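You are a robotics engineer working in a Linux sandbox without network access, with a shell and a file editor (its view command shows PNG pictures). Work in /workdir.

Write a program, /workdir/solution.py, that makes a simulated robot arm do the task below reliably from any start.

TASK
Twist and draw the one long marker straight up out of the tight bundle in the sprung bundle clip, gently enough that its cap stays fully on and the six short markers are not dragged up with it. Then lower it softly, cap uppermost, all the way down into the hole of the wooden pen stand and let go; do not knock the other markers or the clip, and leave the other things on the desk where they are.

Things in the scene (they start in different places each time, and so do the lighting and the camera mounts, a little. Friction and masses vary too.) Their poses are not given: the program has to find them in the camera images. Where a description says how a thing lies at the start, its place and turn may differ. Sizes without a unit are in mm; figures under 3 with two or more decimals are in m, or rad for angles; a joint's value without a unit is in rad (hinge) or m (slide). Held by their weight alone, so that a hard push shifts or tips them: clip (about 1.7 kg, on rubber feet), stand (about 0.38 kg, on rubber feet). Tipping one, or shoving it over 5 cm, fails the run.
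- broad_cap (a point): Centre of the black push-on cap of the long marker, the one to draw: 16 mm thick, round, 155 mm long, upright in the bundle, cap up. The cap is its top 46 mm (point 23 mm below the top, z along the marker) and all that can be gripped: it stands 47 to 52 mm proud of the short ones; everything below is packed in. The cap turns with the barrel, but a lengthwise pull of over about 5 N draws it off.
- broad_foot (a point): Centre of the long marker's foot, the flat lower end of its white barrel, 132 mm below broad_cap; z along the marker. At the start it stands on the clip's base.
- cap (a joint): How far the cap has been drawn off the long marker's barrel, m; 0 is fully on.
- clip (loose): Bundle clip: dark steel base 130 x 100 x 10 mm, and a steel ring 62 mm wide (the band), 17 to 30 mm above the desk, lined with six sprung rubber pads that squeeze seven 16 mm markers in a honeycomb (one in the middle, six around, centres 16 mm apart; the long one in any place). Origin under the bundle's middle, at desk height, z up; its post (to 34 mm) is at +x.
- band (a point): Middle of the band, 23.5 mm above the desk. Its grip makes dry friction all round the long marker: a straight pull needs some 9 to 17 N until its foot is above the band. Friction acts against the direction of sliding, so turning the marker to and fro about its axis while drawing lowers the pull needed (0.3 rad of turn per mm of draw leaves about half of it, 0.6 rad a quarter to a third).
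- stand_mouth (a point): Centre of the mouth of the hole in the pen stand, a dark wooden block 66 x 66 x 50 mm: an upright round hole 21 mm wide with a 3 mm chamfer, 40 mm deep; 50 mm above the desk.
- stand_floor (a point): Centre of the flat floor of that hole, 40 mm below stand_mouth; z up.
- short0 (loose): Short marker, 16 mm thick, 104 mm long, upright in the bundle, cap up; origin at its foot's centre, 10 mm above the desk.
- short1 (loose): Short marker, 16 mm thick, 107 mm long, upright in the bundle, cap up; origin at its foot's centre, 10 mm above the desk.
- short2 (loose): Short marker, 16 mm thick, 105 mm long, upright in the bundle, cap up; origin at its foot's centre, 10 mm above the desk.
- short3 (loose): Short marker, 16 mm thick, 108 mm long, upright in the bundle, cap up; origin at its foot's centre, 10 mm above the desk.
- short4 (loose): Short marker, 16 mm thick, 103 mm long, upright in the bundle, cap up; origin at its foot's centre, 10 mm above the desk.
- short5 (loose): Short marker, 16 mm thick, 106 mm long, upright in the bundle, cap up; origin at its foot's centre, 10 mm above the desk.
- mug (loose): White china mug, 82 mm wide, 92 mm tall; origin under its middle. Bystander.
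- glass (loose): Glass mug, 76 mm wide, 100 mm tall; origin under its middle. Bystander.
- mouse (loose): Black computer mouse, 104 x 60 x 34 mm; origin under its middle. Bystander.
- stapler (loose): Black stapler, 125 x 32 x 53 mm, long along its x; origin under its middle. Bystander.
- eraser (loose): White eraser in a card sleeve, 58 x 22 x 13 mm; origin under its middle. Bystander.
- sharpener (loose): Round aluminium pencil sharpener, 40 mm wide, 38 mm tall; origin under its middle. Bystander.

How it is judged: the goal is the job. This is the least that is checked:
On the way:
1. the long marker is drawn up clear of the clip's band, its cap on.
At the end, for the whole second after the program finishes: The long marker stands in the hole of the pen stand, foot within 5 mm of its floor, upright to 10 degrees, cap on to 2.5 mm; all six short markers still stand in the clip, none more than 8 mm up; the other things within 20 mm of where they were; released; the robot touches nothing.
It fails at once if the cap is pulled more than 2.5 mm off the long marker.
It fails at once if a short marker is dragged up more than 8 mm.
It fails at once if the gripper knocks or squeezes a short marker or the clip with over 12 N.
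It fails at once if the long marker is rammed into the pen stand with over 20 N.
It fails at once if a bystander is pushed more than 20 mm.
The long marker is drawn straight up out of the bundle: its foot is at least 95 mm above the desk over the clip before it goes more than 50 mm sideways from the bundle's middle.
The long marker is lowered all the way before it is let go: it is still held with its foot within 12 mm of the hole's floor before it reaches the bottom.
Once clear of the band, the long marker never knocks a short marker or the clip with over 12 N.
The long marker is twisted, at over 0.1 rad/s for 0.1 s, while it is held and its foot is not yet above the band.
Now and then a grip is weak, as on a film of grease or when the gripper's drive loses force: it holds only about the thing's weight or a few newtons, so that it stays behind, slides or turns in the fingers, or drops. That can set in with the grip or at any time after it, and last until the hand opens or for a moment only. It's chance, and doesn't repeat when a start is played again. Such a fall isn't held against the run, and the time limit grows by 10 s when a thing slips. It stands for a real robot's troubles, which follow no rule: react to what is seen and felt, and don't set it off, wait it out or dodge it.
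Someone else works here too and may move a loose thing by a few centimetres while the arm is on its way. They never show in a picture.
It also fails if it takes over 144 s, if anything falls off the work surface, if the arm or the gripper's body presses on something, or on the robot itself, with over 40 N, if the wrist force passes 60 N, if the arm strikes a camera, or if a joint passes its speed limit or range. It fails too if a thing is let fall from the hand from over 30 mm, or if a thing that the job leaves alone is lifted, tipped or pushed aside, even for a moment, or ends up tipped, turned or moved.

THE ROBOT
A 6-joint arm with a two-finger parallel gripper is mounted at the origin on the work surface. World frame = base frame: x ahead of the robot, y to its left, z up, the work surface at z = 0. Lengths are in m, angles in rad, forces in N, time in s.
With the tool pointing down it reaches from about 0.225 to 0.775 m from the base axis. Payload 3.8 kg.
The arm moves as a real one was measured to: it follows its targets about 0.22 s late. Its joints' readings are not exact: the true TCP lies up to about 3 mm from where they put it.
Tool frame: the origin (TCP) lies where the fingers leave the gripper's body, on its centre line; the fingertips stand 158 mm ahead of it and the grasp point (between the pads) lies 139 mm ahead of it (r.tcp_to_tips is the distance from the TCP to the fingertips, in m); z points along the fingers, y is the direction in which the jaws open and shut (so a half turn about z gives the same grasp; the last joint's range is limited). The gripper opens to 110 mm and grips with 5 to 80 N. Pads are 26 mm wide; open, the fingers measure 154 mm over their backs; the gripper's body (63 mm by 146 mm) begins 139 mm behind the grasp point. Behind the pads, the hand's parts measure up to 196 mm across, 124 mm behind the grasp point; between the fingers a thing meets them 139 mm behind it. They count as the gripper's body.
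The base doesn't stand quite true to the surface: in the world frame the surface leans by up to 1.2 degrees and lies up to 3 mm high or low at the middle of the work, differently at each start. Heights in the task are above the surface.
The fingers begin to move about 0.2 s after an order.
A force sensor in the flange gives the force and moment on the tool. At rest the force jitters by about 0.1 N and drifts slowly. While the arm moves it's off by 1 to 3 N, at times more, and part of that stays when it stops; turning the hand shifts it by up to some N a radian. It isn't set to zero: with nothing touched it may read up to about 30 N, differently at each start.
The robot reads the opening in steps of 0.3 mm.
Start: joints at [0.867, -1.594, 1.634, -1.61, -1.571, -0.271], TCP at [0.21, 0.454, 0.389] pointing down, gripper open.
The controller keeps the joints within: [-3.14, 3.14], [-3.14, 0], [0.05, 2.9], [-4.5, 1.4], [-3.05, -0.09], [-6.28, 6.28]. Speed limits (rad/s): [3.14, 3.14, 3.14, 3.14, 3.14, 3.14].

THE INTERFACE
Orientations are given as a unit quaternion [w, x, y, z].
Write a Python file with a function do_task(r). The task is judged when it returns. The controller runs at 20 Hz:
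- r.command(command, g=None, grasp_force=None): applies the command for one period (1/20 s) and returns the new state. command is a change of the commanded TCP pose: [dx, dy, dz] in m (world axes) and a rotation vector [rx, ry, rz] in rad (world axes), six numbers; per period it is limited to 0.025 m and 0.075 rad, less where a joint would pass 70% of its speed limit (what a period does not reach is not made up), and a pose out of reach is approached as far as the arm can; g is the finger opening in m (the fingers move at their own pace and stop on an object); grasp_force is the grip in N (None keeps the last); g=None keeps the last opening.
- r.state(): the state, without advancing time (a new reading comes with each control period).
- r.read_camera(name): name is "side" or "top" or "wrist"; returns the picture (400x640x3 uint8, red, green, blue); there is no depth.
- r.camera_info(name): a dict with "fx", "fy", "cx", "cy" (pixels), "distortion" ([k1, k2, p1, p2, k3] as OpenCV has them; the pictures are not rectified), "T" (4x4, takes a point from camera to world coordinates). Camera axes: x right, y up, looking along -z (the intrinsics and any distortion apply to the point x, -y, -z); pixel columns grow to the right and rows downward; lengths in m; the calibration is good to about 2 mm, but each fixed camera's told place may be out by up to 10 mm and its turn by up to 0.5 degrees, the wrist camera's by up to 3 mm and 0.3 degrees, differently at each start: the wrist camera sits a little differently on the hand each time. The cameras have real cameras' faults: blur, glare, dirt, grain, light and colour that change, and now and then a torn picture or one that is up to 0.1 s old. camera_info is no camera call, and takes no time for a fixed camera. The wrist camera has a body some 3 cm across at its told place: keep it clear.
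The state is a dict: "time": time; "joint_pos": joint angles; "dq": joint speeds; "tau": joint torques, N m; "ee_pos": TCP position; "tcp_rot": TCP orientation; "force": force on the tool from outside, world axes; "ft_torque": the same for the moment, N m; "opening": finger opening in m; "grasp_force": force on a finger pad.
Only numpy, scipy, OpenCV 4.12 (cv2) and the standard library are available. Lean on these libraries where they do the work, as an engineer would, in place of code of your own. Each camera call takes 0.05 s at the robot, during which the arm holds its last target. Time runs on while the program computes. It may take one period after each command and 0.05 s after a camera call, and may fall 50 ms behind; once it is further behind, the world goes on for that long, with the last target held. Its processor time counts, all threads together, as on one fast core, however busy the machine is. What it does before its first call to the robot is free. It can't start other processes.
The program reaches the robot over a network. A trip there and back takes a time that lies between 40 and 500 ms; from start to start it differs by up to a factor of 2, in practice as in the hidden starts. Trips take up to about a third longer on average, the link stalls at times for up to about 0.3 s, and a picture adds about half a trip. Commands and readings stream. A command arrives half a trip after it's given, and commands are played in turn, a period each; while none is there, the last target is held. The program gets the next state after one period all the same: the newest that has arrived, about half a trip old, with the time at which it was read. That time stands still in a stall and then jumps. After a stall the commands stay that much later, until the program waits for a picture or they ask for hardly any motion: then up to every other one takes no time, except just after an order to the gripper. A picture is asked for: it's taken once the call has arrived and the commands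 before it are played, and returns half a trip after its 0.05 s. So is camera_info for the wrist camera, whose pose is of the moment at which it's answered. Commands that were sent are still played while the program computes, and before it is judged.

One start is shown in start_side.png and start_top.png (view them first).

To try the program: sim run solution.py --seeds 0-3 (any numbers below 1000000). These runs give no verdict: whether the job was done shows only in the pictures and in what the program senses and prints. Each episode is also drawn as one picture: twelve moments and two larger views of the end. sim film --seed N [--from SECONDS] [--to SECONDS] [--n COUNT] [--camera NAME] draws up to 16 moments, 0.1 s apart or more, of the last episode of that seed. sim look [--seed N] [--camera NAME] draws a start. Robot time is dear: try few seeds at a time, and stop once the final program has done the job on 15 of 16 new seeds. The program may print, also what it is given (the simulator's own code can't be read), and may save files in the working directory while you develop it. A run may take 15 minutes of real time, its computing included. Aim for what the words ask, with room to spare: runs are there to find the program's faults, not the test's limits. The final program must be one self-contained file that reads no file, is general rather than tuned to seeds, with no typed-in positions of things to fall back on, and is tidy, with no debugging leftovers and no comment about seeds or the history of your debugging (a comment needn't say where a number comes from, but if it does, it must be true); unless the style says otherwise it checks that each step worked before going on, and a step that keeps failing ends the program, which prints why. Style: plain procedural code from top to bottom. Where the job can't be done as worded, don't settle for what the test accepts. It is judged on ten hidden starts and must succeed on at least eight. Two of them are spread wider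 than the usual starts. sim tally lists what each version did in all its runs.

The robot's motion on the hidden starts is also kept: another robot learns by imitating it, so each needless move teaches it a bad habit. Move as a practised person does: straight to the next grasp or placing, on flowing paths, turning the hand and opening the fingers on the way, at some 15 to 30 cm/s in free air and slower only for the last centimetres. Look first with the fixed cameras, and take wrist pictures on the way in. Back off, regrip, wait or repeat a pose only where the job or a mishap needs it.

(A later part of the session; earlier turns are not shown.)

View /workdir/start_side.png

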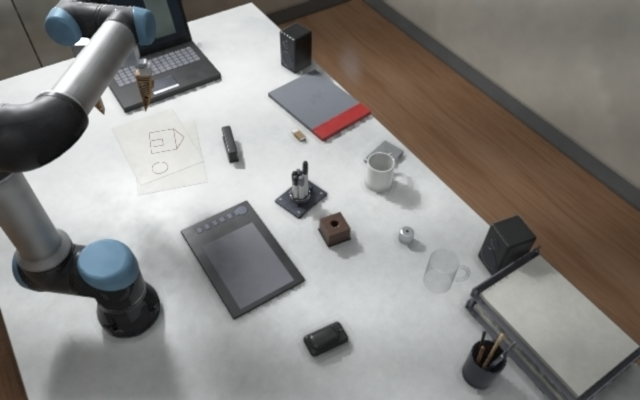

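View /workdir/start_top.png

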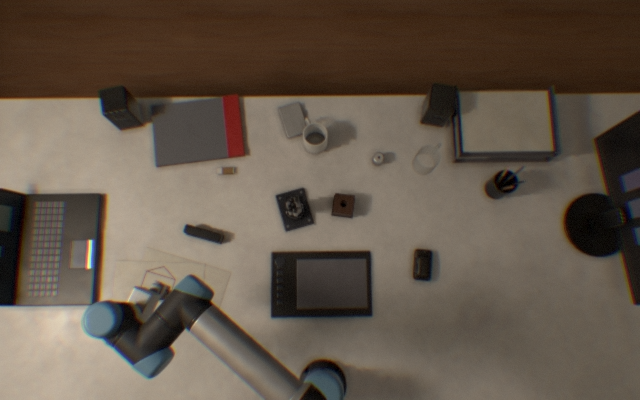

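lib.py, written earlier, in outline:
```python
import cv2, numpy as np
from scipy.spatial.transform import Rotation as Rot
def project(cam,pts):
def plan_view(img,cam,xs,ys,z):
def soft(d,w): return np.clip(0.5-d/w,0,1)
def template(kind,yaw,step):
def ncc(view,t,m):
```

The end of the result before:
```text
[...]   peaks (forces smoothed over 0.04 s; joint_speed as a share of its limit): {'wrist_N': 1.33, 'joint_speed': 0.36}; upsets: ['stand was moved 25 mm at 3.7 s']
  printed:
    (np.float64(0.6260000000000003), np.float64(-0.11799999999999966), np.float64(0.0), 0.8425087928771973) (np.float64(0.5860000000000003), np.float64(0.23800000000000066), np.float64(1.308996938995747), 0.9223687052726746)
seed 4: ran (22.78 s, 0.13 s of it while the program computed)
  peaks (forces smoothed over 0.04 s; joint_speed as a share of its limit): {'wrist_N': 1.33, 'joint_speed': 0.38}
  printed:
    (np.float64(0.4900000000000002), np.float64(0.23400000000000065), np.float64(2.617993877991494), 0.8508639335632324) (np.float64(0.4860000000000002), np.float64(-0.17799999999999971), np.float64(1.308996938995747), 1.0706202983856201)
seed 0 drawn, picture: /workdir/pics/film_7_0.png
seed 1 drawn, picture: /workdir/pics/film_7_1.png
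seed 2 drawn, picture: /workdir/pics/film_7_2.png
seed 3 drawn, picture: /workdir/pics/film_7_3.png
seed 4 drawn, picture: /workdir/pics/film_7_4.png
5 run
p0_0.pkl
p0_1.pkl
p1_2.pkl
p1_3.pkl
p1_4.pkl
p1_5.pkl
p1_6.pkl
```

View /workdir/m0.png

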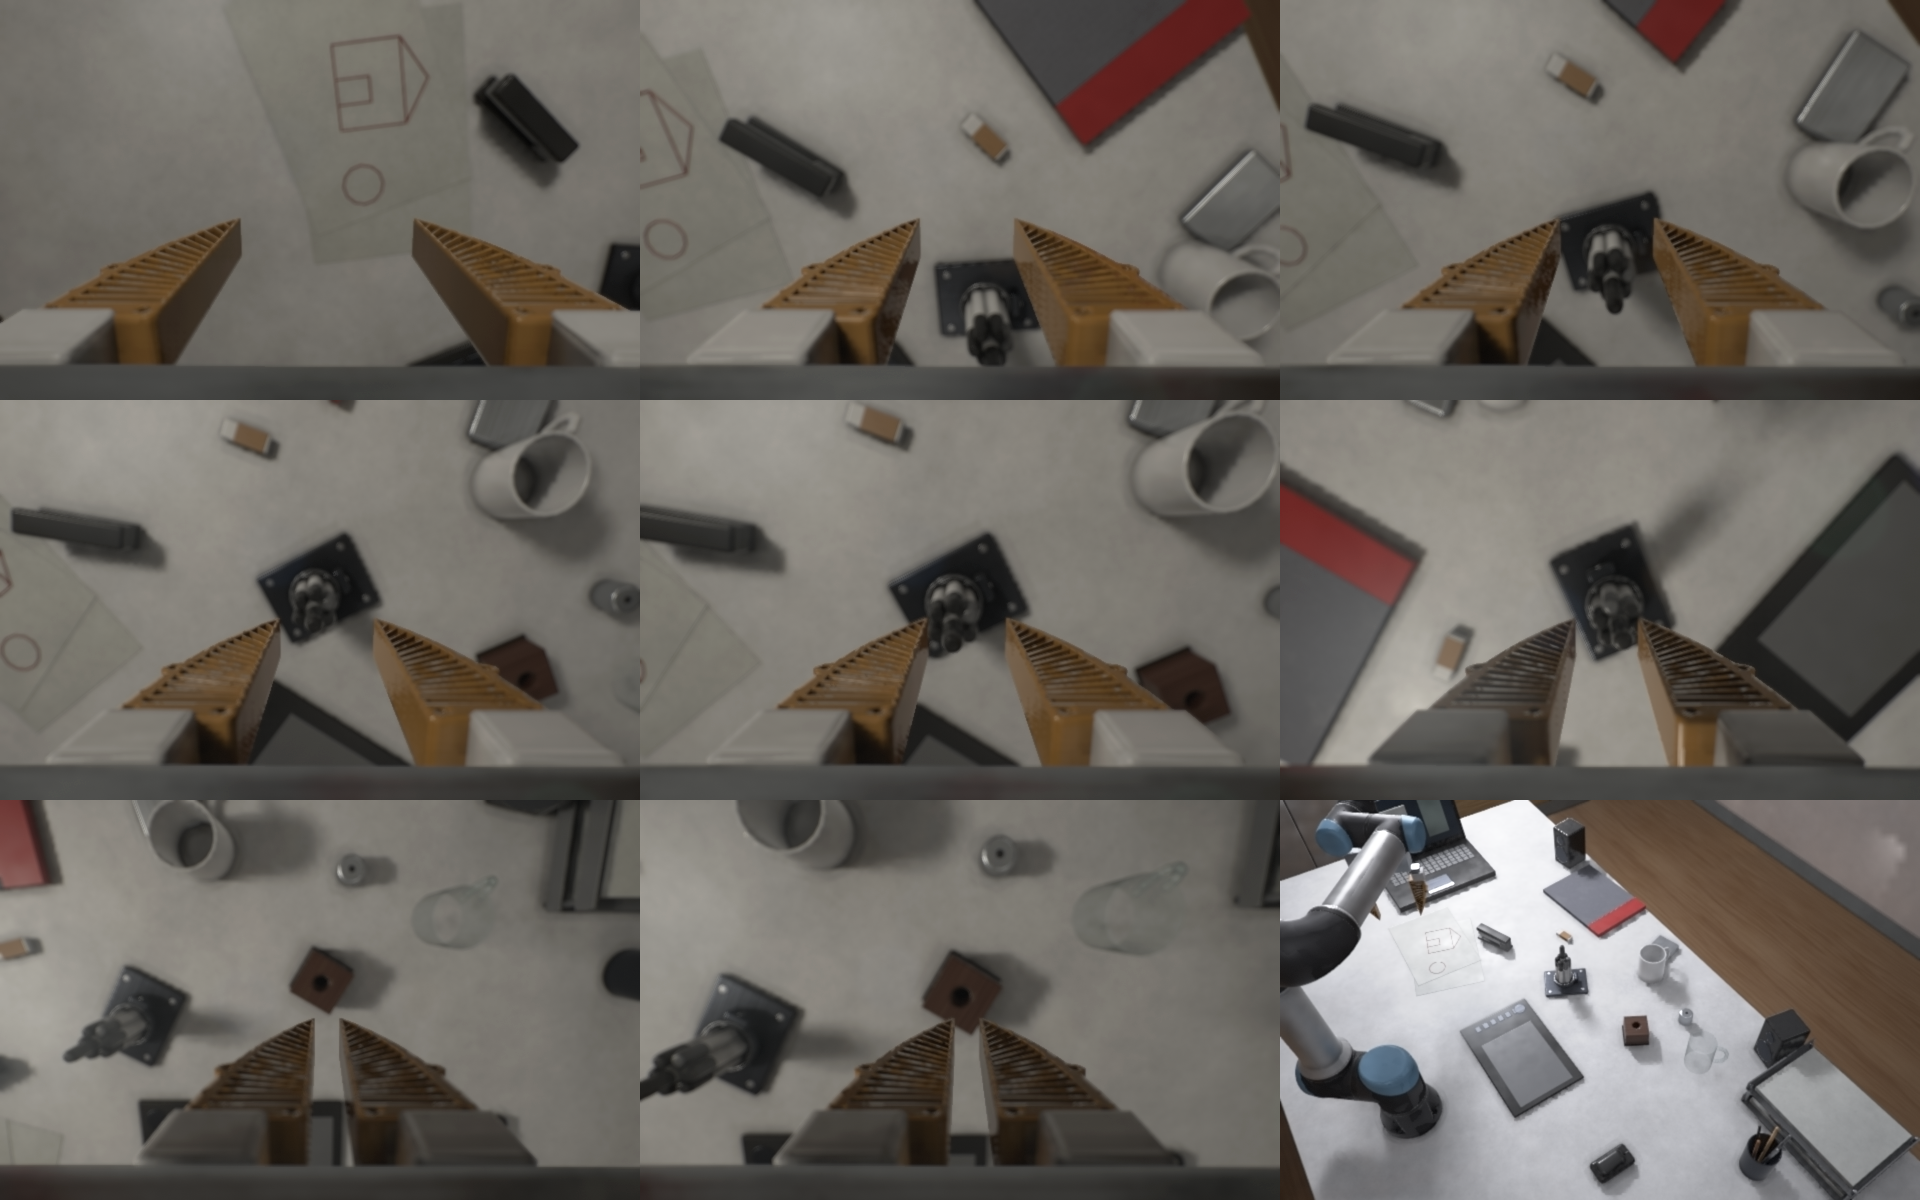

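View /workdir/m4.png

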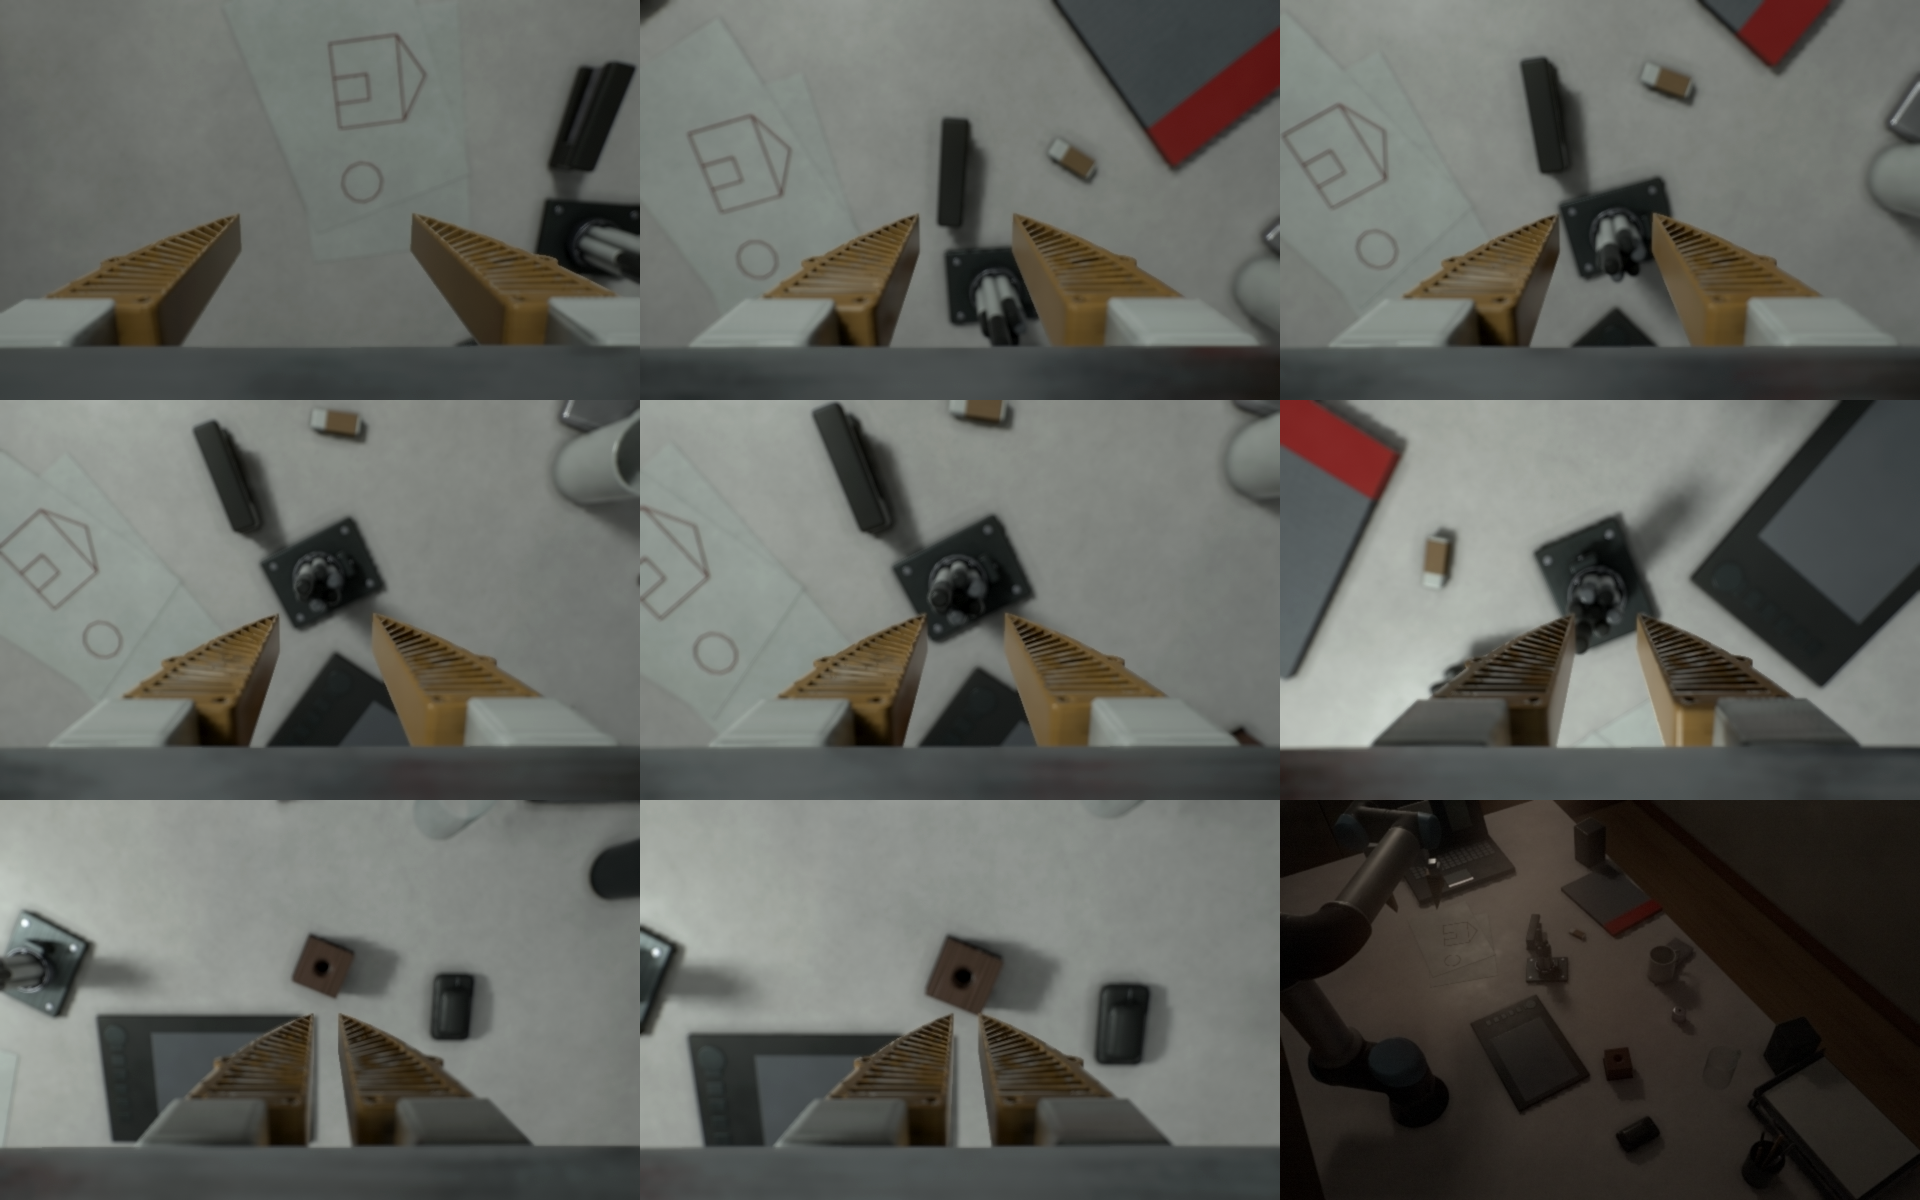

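```bash
cd /workdir; cat > v2.py <<'E'
from lib import *
import pickle,glob
rows=[]
for f in sorted(glob.glob('data/p1_*')):
    D=pickle.load(open(f,'rb'));c=D['clip'];row=[]
    for k in (1,2,3,4,5,6):
        im,cam,s=D['w'][k]
        u,v=project(cam,[c[0],c[1],.1]);u=np.clip(u,55,585)
        p=cv2.getRectSubPix(im,(110,110),(float(u),float(v)))
        p=(255*(p/255.)**.6).astype(np.uint8)
        row.append(cv2.resize(p[...,::-1],None,fx=3,fy=3,interpolation=cv2.INTER_CUBIC))
    rows.append(np.hstack(row))
    for im,cam,s in D['w'][4:5]:
        R=Rot.from_quat(s['tcp_rot'],scalar_first=True).as_matrix()
        print(R.T@(cam['T'][:3,3]-s['ee_pos']),Rot.from_matrix(R.T@cam['T'][:3,:3]).as_rotvec(),s['opening'],s['ee_pos'],c)
cv2.imwrite('m0.png',np.vstack(rows))
E
python3 v2.py
```

View /workdir/m0.png

```text
[-0.06796546  0.00302062 -0.06182876] [ 2.11366539 -2.11257456 -0.21902495] 0.049856000000000004 [0.57000254 0.14999315 0.34500784] (np.float64(0.5700000000000003), np.float64(0.15000000000000058), np.float64(2.617993877991494), 0.8879299759864807)
[-0.06796419  0.0030062  -0.06183315] [ 2.11367553 -2.11256073 -0.21901453] 0.049856000000000004 [ 0.62599875 -0.11799967  0.34500619] (np.float64(0.6260000000000003), np.float64(-0.11799999999999966), np.float64(0.0), 0.8425087928771973)
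[-0.06796344  0.00300324 -0.06183568] [ 2.11366467 -2.11257405 -0.21902413] 0.049856000000000004 [0.56199772 0.25000284 0.34500786] (np.float64(0.5620000000000003), np.float64(0.25000000000000067), np.float64(2.617993877991494), 0.761259138584137)
[-0.06796047  0.00301302 -0.06184349] [ 2.11367174 -2.11257758 -0.21904587] 0.049856000000000004 [ 0.54600232 -0.2699988   0.3449914 ] (np.float64(0.5460000000000003), np.float64(-0.2699999999999998), np.float64(0.5235987755982988), 0.9019684791564941)
[-0.0679618   0.00300399 -0.06182831] [ 2.11368367 -2.1125409  -0.21904402] 0.049856000000000004 [0.48999896 0.23400695 0.34500954] (np.float64(0.4900000000000002), np.float64(0.23400000000000065), np.float64(2.617993877991494), 0.8508639335632324)
```

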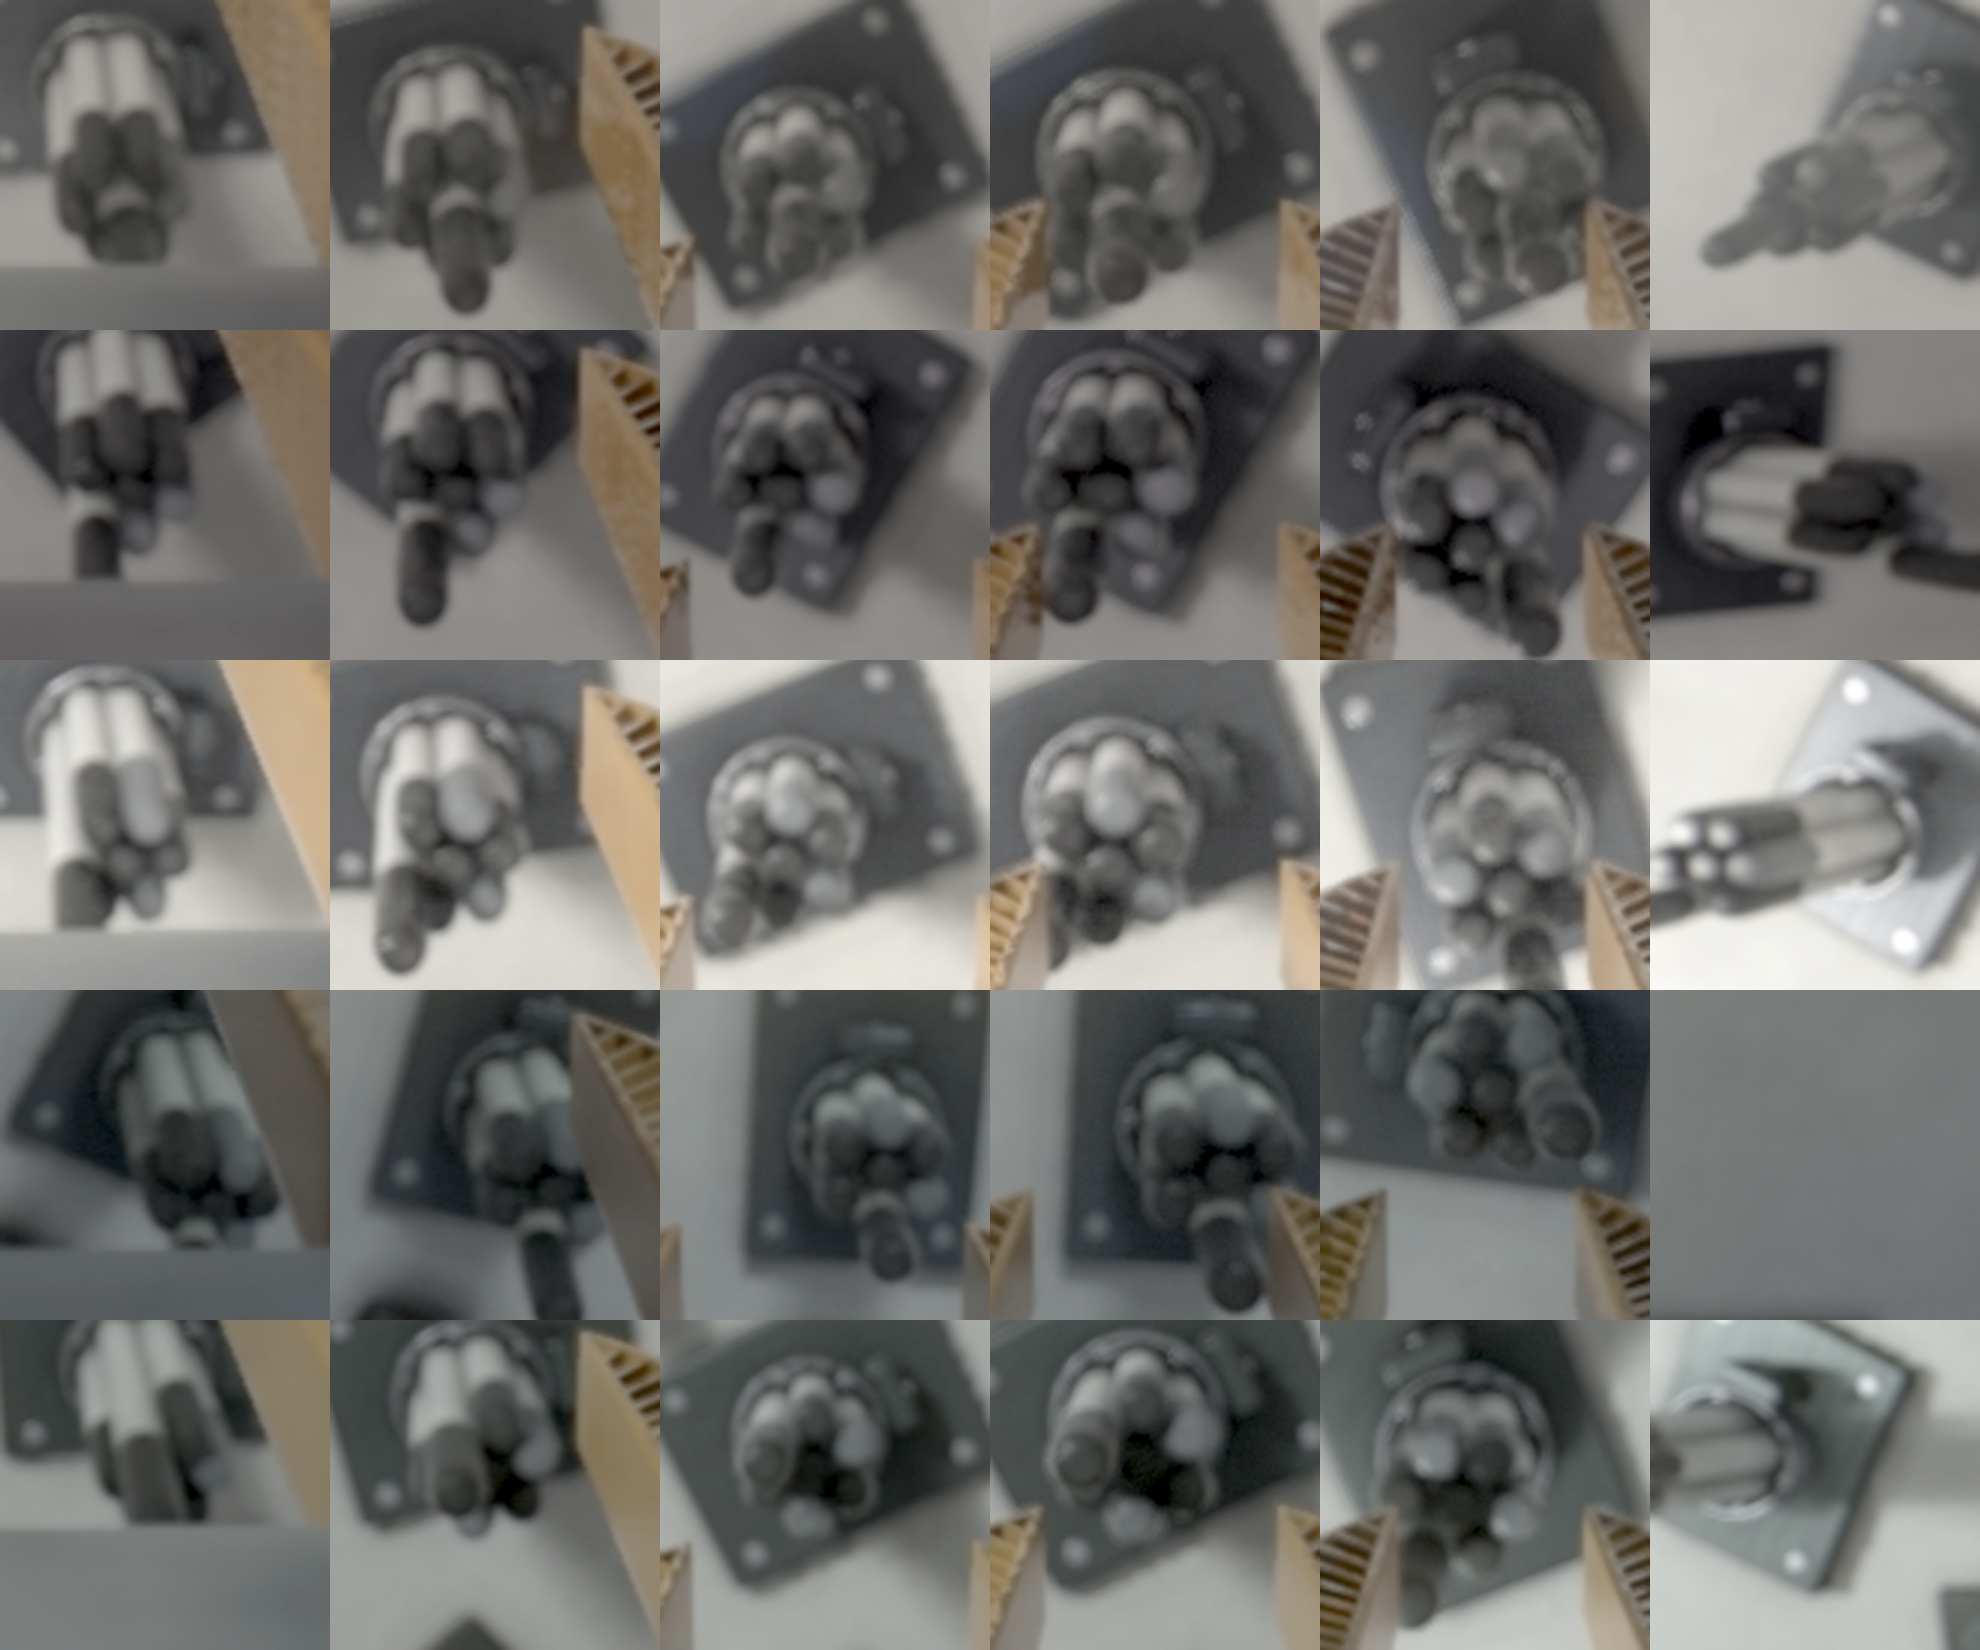

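```bash
cd /workdir; cat > v3.py <<'E'
from lib import *
import pickle,glob
rows=[]
for f in sorted(glob.glob('data/p1_*'))[:3]:
    D=pickle.load(open(f,'rb'));c=D['clip'];st=D['stand'];row=[]
    g=np.arange(-.1,.1,.0004)
    for k,c,z in ((3,c,.01),(4,c,.01),(6,st,.05),(7,st,.05)):
        im,cam,s=D['w'][k]
        p=plan_view(im,cam,c[0]+g,c[1]+g,z)
        row.append((255*(p/255.)**.6).astype(np.uint8)[...,::-1])
    rows.append(np.hstack(row))
cv2.imwrite('m0.png',np.vstack(rows))
I=[cv2.imread(f'looks/wrist_{i}.png') for i in range(24)]
I=[cv2.resize(np.hstack([i[195:275,205:255],i[195:275,400:450]]),None,fx=3,fy=3,interpolation=cv2.INTER_CUBIC) for i in I]
cv2.imwrite('m1.png',np.vstack([np.hstack(I[k:k+6]) for k in range(0,24,6)]))
E
python3 v3.py
```

View /workdir/m0.png

View /workdir/m1.png

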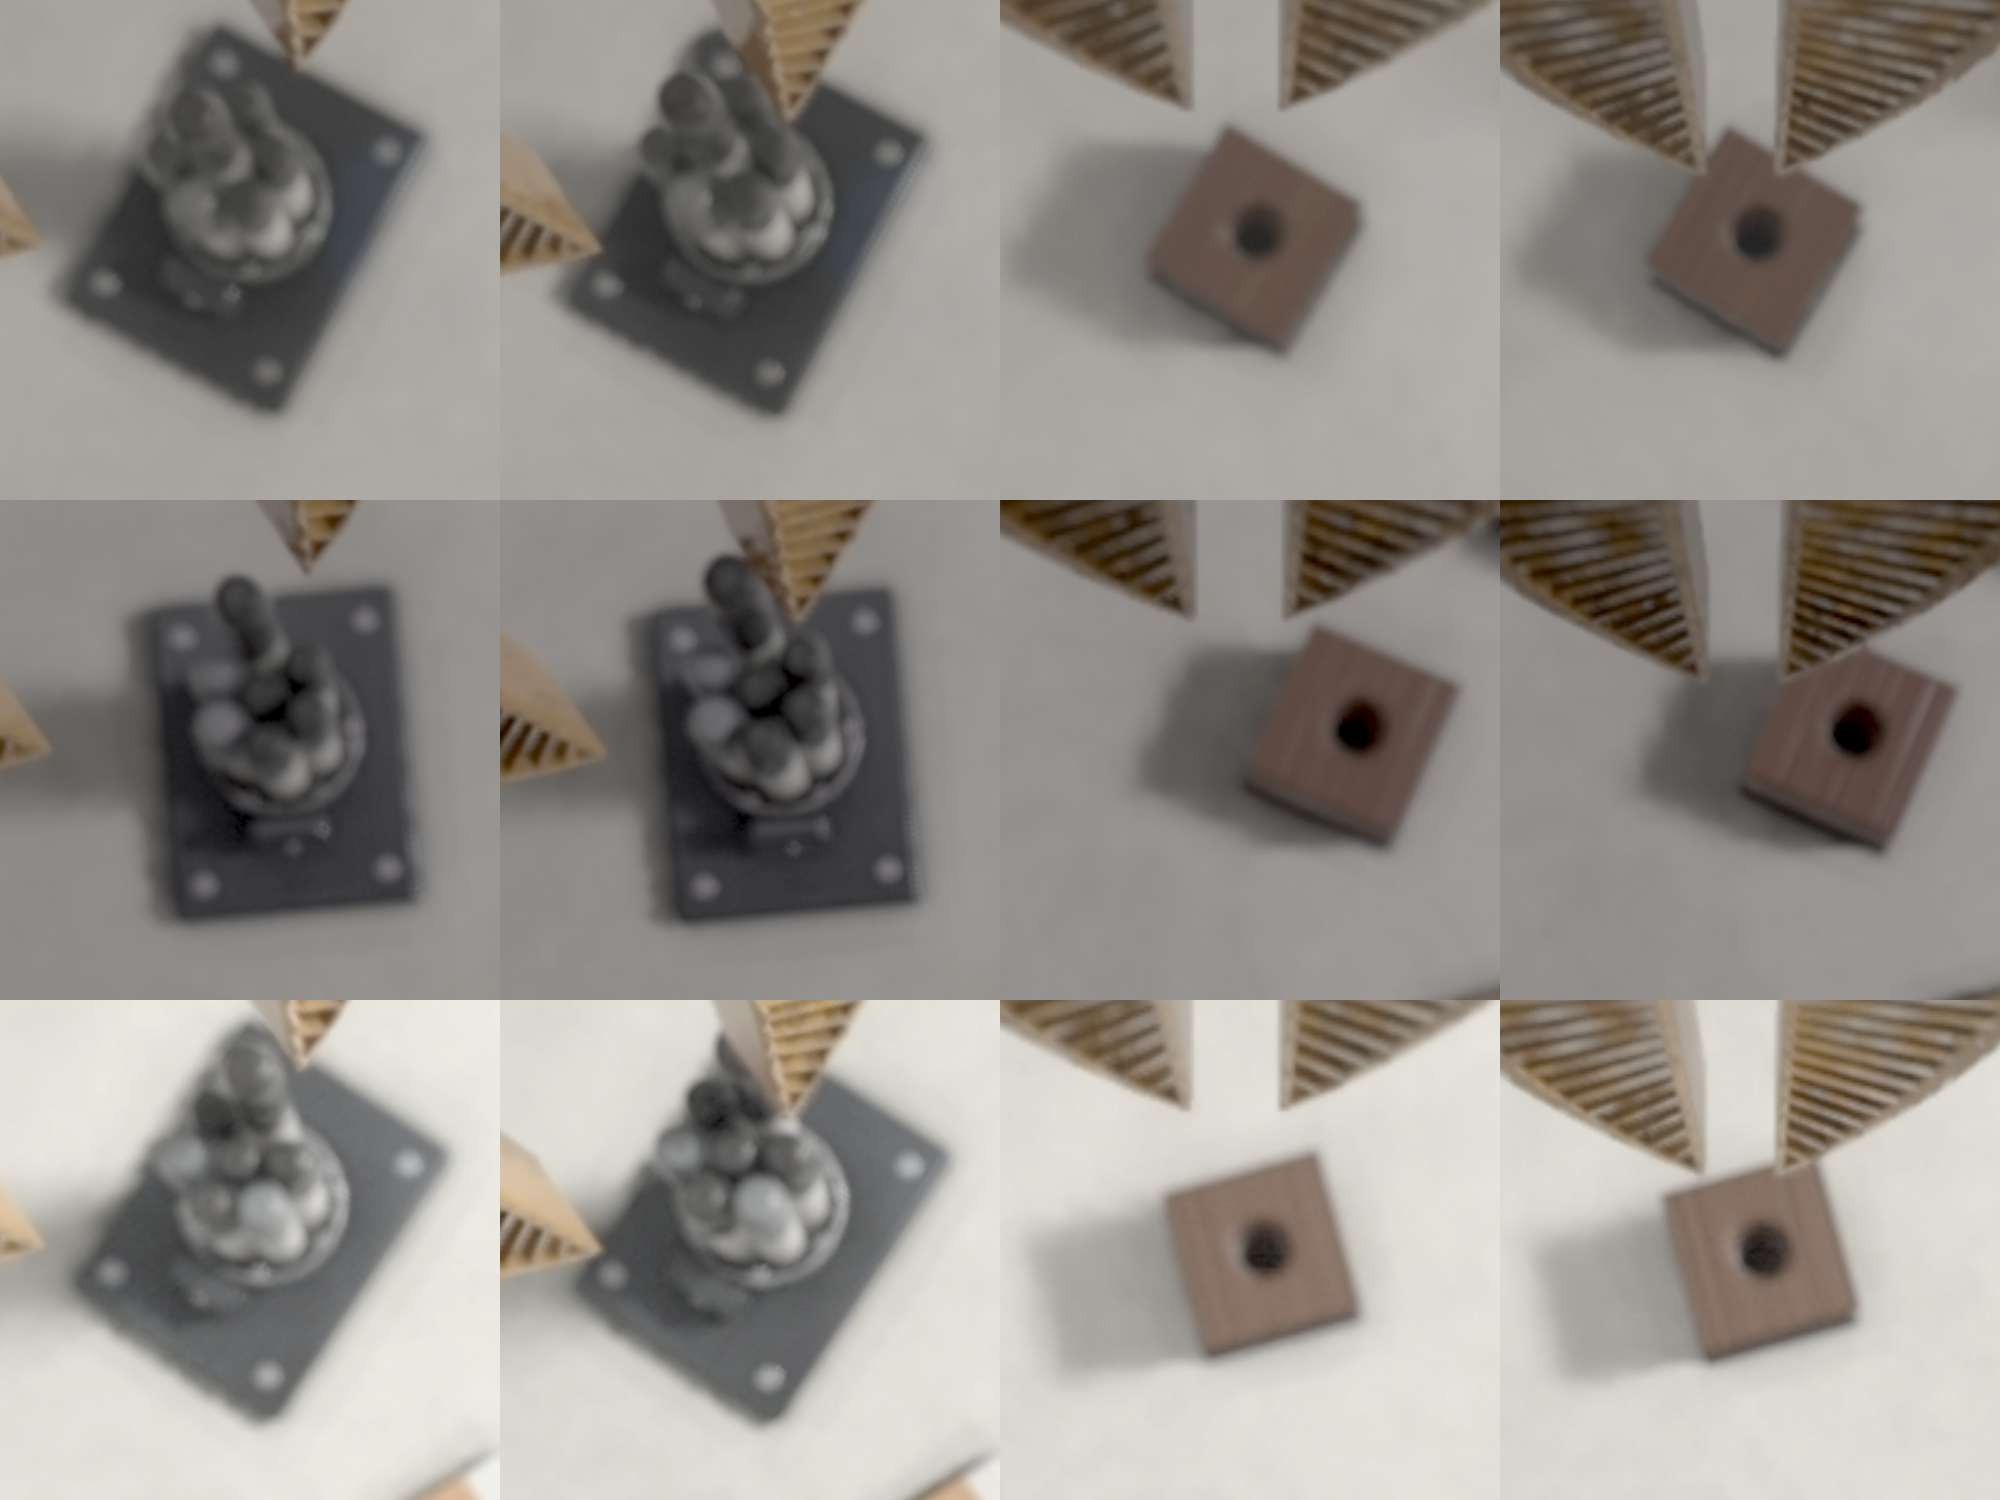

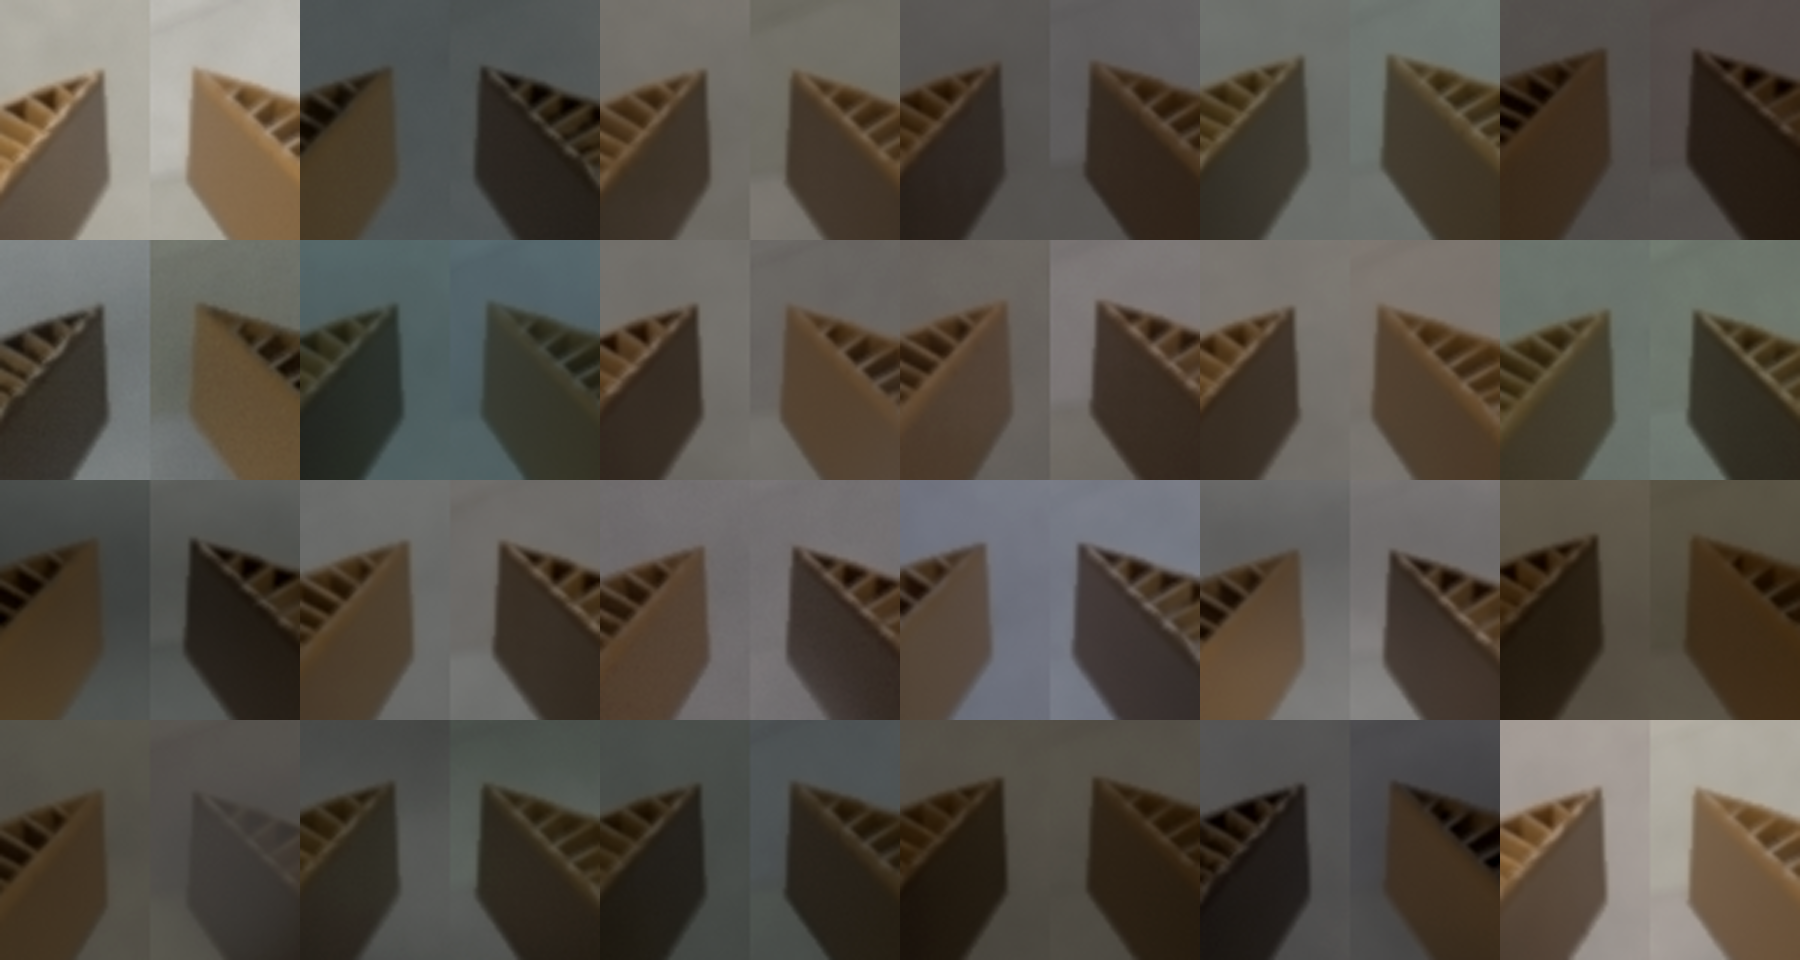

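```bash
cd /workdir; cat > g1.py <<'E'
from lib import *
import pickle,glob
from scipy.optimize import least_squares, minimize
from scipy.ndimage import map_coordinates as mc
np.set_printoptions(precision=1,suppress=True,linewidth=200)
def samp(a,uv): return mc(a,[uv[...,1],uv[...,0]],order=1,mode='nearest')
def R2(a): return Rot.from_euler('z',a).as_matrix()
for f in sorted(glob.glob('data/p1_*')):
    D=pickle.load(open(f,'rb'));c=D['clip'];yaw=(c[2]+np.pi/2)%np.pi-np.pi/2
    V=[]
    for im,cam,s in D['w'][1:8]:
        g=np.log(im.astype(np.float32).mean(2)+10)
        V.append((cv2.GaussianBlur(g,(0,0),1.8)-cv2.GaussianBlur(g,(0,0),3.6),cam,g))
    S=np.array([[.051,.038,0],[.051,-.038,0],[-.051,-.038,0],[-.051,.038,0]])
    best=None
    dx=np.arange(-.04,.04,.001);G=np.dstack(list(np.meshgrid(dx,dx))+[np.zeros((80,80))]).reshape(-1,1,3)
    for a in yaw+np.arange(-.25,.25,.02):
        P=G+S@R2(a).T+[c[0],c[1],.011]
        sc=sum(np.sqrt(np.maximum(samp(d,project(cam,P)),0)).sum(1) for d,cam,g in V[2:4])
        if best is None or sc.max()>best[0]: best=(sc.max(),P[sc.argmax()],a)
    out=[]
    for p in best[1]:
        obs=[]
        for d,cam,g in V:
            u=project(cam,p)
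            if not(8<u[0]<630 and 8<u[1]<340):continue
            gg=np.arange(-4,4.01,.1);U=np.dstack(np.meshgrid(gg,gg)).reshape(-1,2)+u
            v=mc(d,[U[:,1],U[:,0]],order=3);k=v.argmax()
            if v[k]>.05 and np.abs(U[k]-u).max()<3.9: obs.append((cam,U[k]))
        r=least_squares(lambda q:np.concatenate([project(cam,q)-u for cam,u in obs]),p,loss='cauchy',f_scale=.5)
        out.append(r.x);print('  ',len(obs),r.x*1e3,r.fun)
    out=np.array(out);print(f,np.linalg.norm(out-np.roll(out,1,0),axis=1)*1e3)
    ctr=out.mean(0);ex=(out[0]+out[1]-out[2]-out[3]);a=np.arctan2(ex[1],ex[0])
    D['fit']=(ctr,a);pickle.dump(D,open(f,'wb'))
E
python3 g1.py
cat > v4.py <<'E'
from lib import *
import pickle,glob
rows=[]
for f in sorted(glob.glob('data/p1_*')):
    D=pickle.load(open(f,'rb'));ctr,a=D['fit'];row=[]
    g=np.arange(-150,151)*.0004
    X,Y=np.meshgrid(g,g)
    for k,z in ((4,.02),(5,.02),(2,.104),(4,.104),(2,.151),(4,.151)):
        im,cam,s=D['w'][k]
        P=np.dstack([X,-Y,0*X+z])@Rot.from_euler('z',a).as_matrix().T+ctr
        p=cv2.remap(im,project(cam,P).astype(np.float32),None,cv2.INTER_CUBIC)
        p=(255*(p/255.)**.6).astype(np.uint8)[...,::-1].copy()
        o=np.array([-.007,0])
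        if z<.05: cv2.circle(p,(int(150+o[0]/.0004),150),int(.031/.0004),(0,0,255))
        else:
          for q in [0]+list(.016*np.exp(1j*np.arange(6)*np.pi/3)):
            cv2.circle(p,(int(150+(o[0]+np.real(q))/.0004),int(150-np.imag(q)/.0004)),2,(0,0,255),-1)
        row.append(p)
    rows.append(np.hstack(row))
cv2.imwrite('m0.png',np.vstack(rows))
E
python3 v4.py
```

View /workdir/m0.png

```text
   6 [618.9 158.4  13.6] [-0.  -0.1 -0.5 -0.8  0.2  0.5 -0.2 -2.   0.2  1.6 -0.1  2.9]
   5 [584.3  93.7  11.9] [ 0.8  0.2 -0.1 -0.9 -0.1 -0.1  0.2  1.2  0.   2.3]
   7 [496.6 140.8  12. ] [ 0.4  0.2  0.1 -0.1 -0.2 -0.5 -0.3  0.5 -1.  -2.6  0.1  1.3  0.1  2.4]
   5 [531.7 205.2  12.8] [ 0.6  0.2 -0.2 -0.2 -0.3 -1.   0.  -0.   0.6 -2.7]
data/p1_2.pkl [98.9 73.4 99.6 73.4]
   6 [673.  -63.    7.8] [ 0.8 -0.7  0.3 -0.2 -0.1  0.  -0.3  0.4  0.7  0.1  0.1 -2.2]
   5 [ 680.2 -136.4    5.6] [ 0.1 -0.1 -0.1 -0.4 -0.3  0.1  0.5 -0.1  0.1 -2.2]
   3 [ 581.  -145.3    8.1] [ 0.1 -0.4 -0.1  0.2  0.1  0. ]
   6 [572.2 -72.5   5.3] [ 0.2 -0.1 -0.  -0.  -0.1  0.6 -0.3  1.   0.2 -1.2 -0.1 -1.1]
data/p1_3.pkl [101.2  73.8  99.5  73.4]
   4 [612.7 259.1  23.8] [ 0.1  0.2 -0.5 -0.8 -0.1  0.2 -0.1 -0.6]
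   4 [572.4 198.1  18. ] [ 0.2  0.2 -0.6 -1.1 -0.8 -0.1  0.2 -0.4]
   3 [487.9 250.9  14.5] [-0.2  0.1  0.1 -0.1  0.1 -4.4]
   6 [529.9 313.1  19.2] [ 0.2  0.2 -0.7 -0.3 -0.  -0.5 -0.1  0.3  1.  -1.2 -3.8 -2.5]
data/p1_4.pkl [98.9 73.4 99.7 75.2]
   5 [ 580.1 -228.5   11.2] [ 1.1 -0.1  0.2 -0.1  0.  -0.  -0.1  0.6  2.6  1.3]
   4 [ 617.4 -291.9    8.9] [ 0.3 -0.3 -0.  -0.1  0.   0.5  2.9  1.2]
   4 [ 536.3 -340.8   22.3] [ 0.1  0.1  2.3 -1.4 -0.9 -0.   0.1  0. ]
   4 [ 494.6 -279.3   12.2] [ 0.6 -0.2  0.1 -0.  -0.  -0.  -0.2  0.4]
data/p1_5.pkl [99.5 73.6 95.7 74.9]
   5 [558.1 248.7  12.5] [ 0.5  0.1 -0.1 -0.7  0.1  0.3 -1.1  0.7  0.2  2.1]
   5 [522.8 184.9  11.9] [ 0.2 -0.9  0.2  0.1 -1.2  0.4  0.3  1.9 -0.1  2.2]
   5 [436.  232.9  13.3] [ 0.3  0.9  0.3 -0.2 -0.3 -0.9 -0.3  0.2  0.1  1.6]
   4 [470.4 296.5   8.4] [-0.1  0.1  0.1 -0.3 -0.1 -0.2  0.1  0.8]
data/p1_6.pkl [100.   72.8  99.2  72.5]
```

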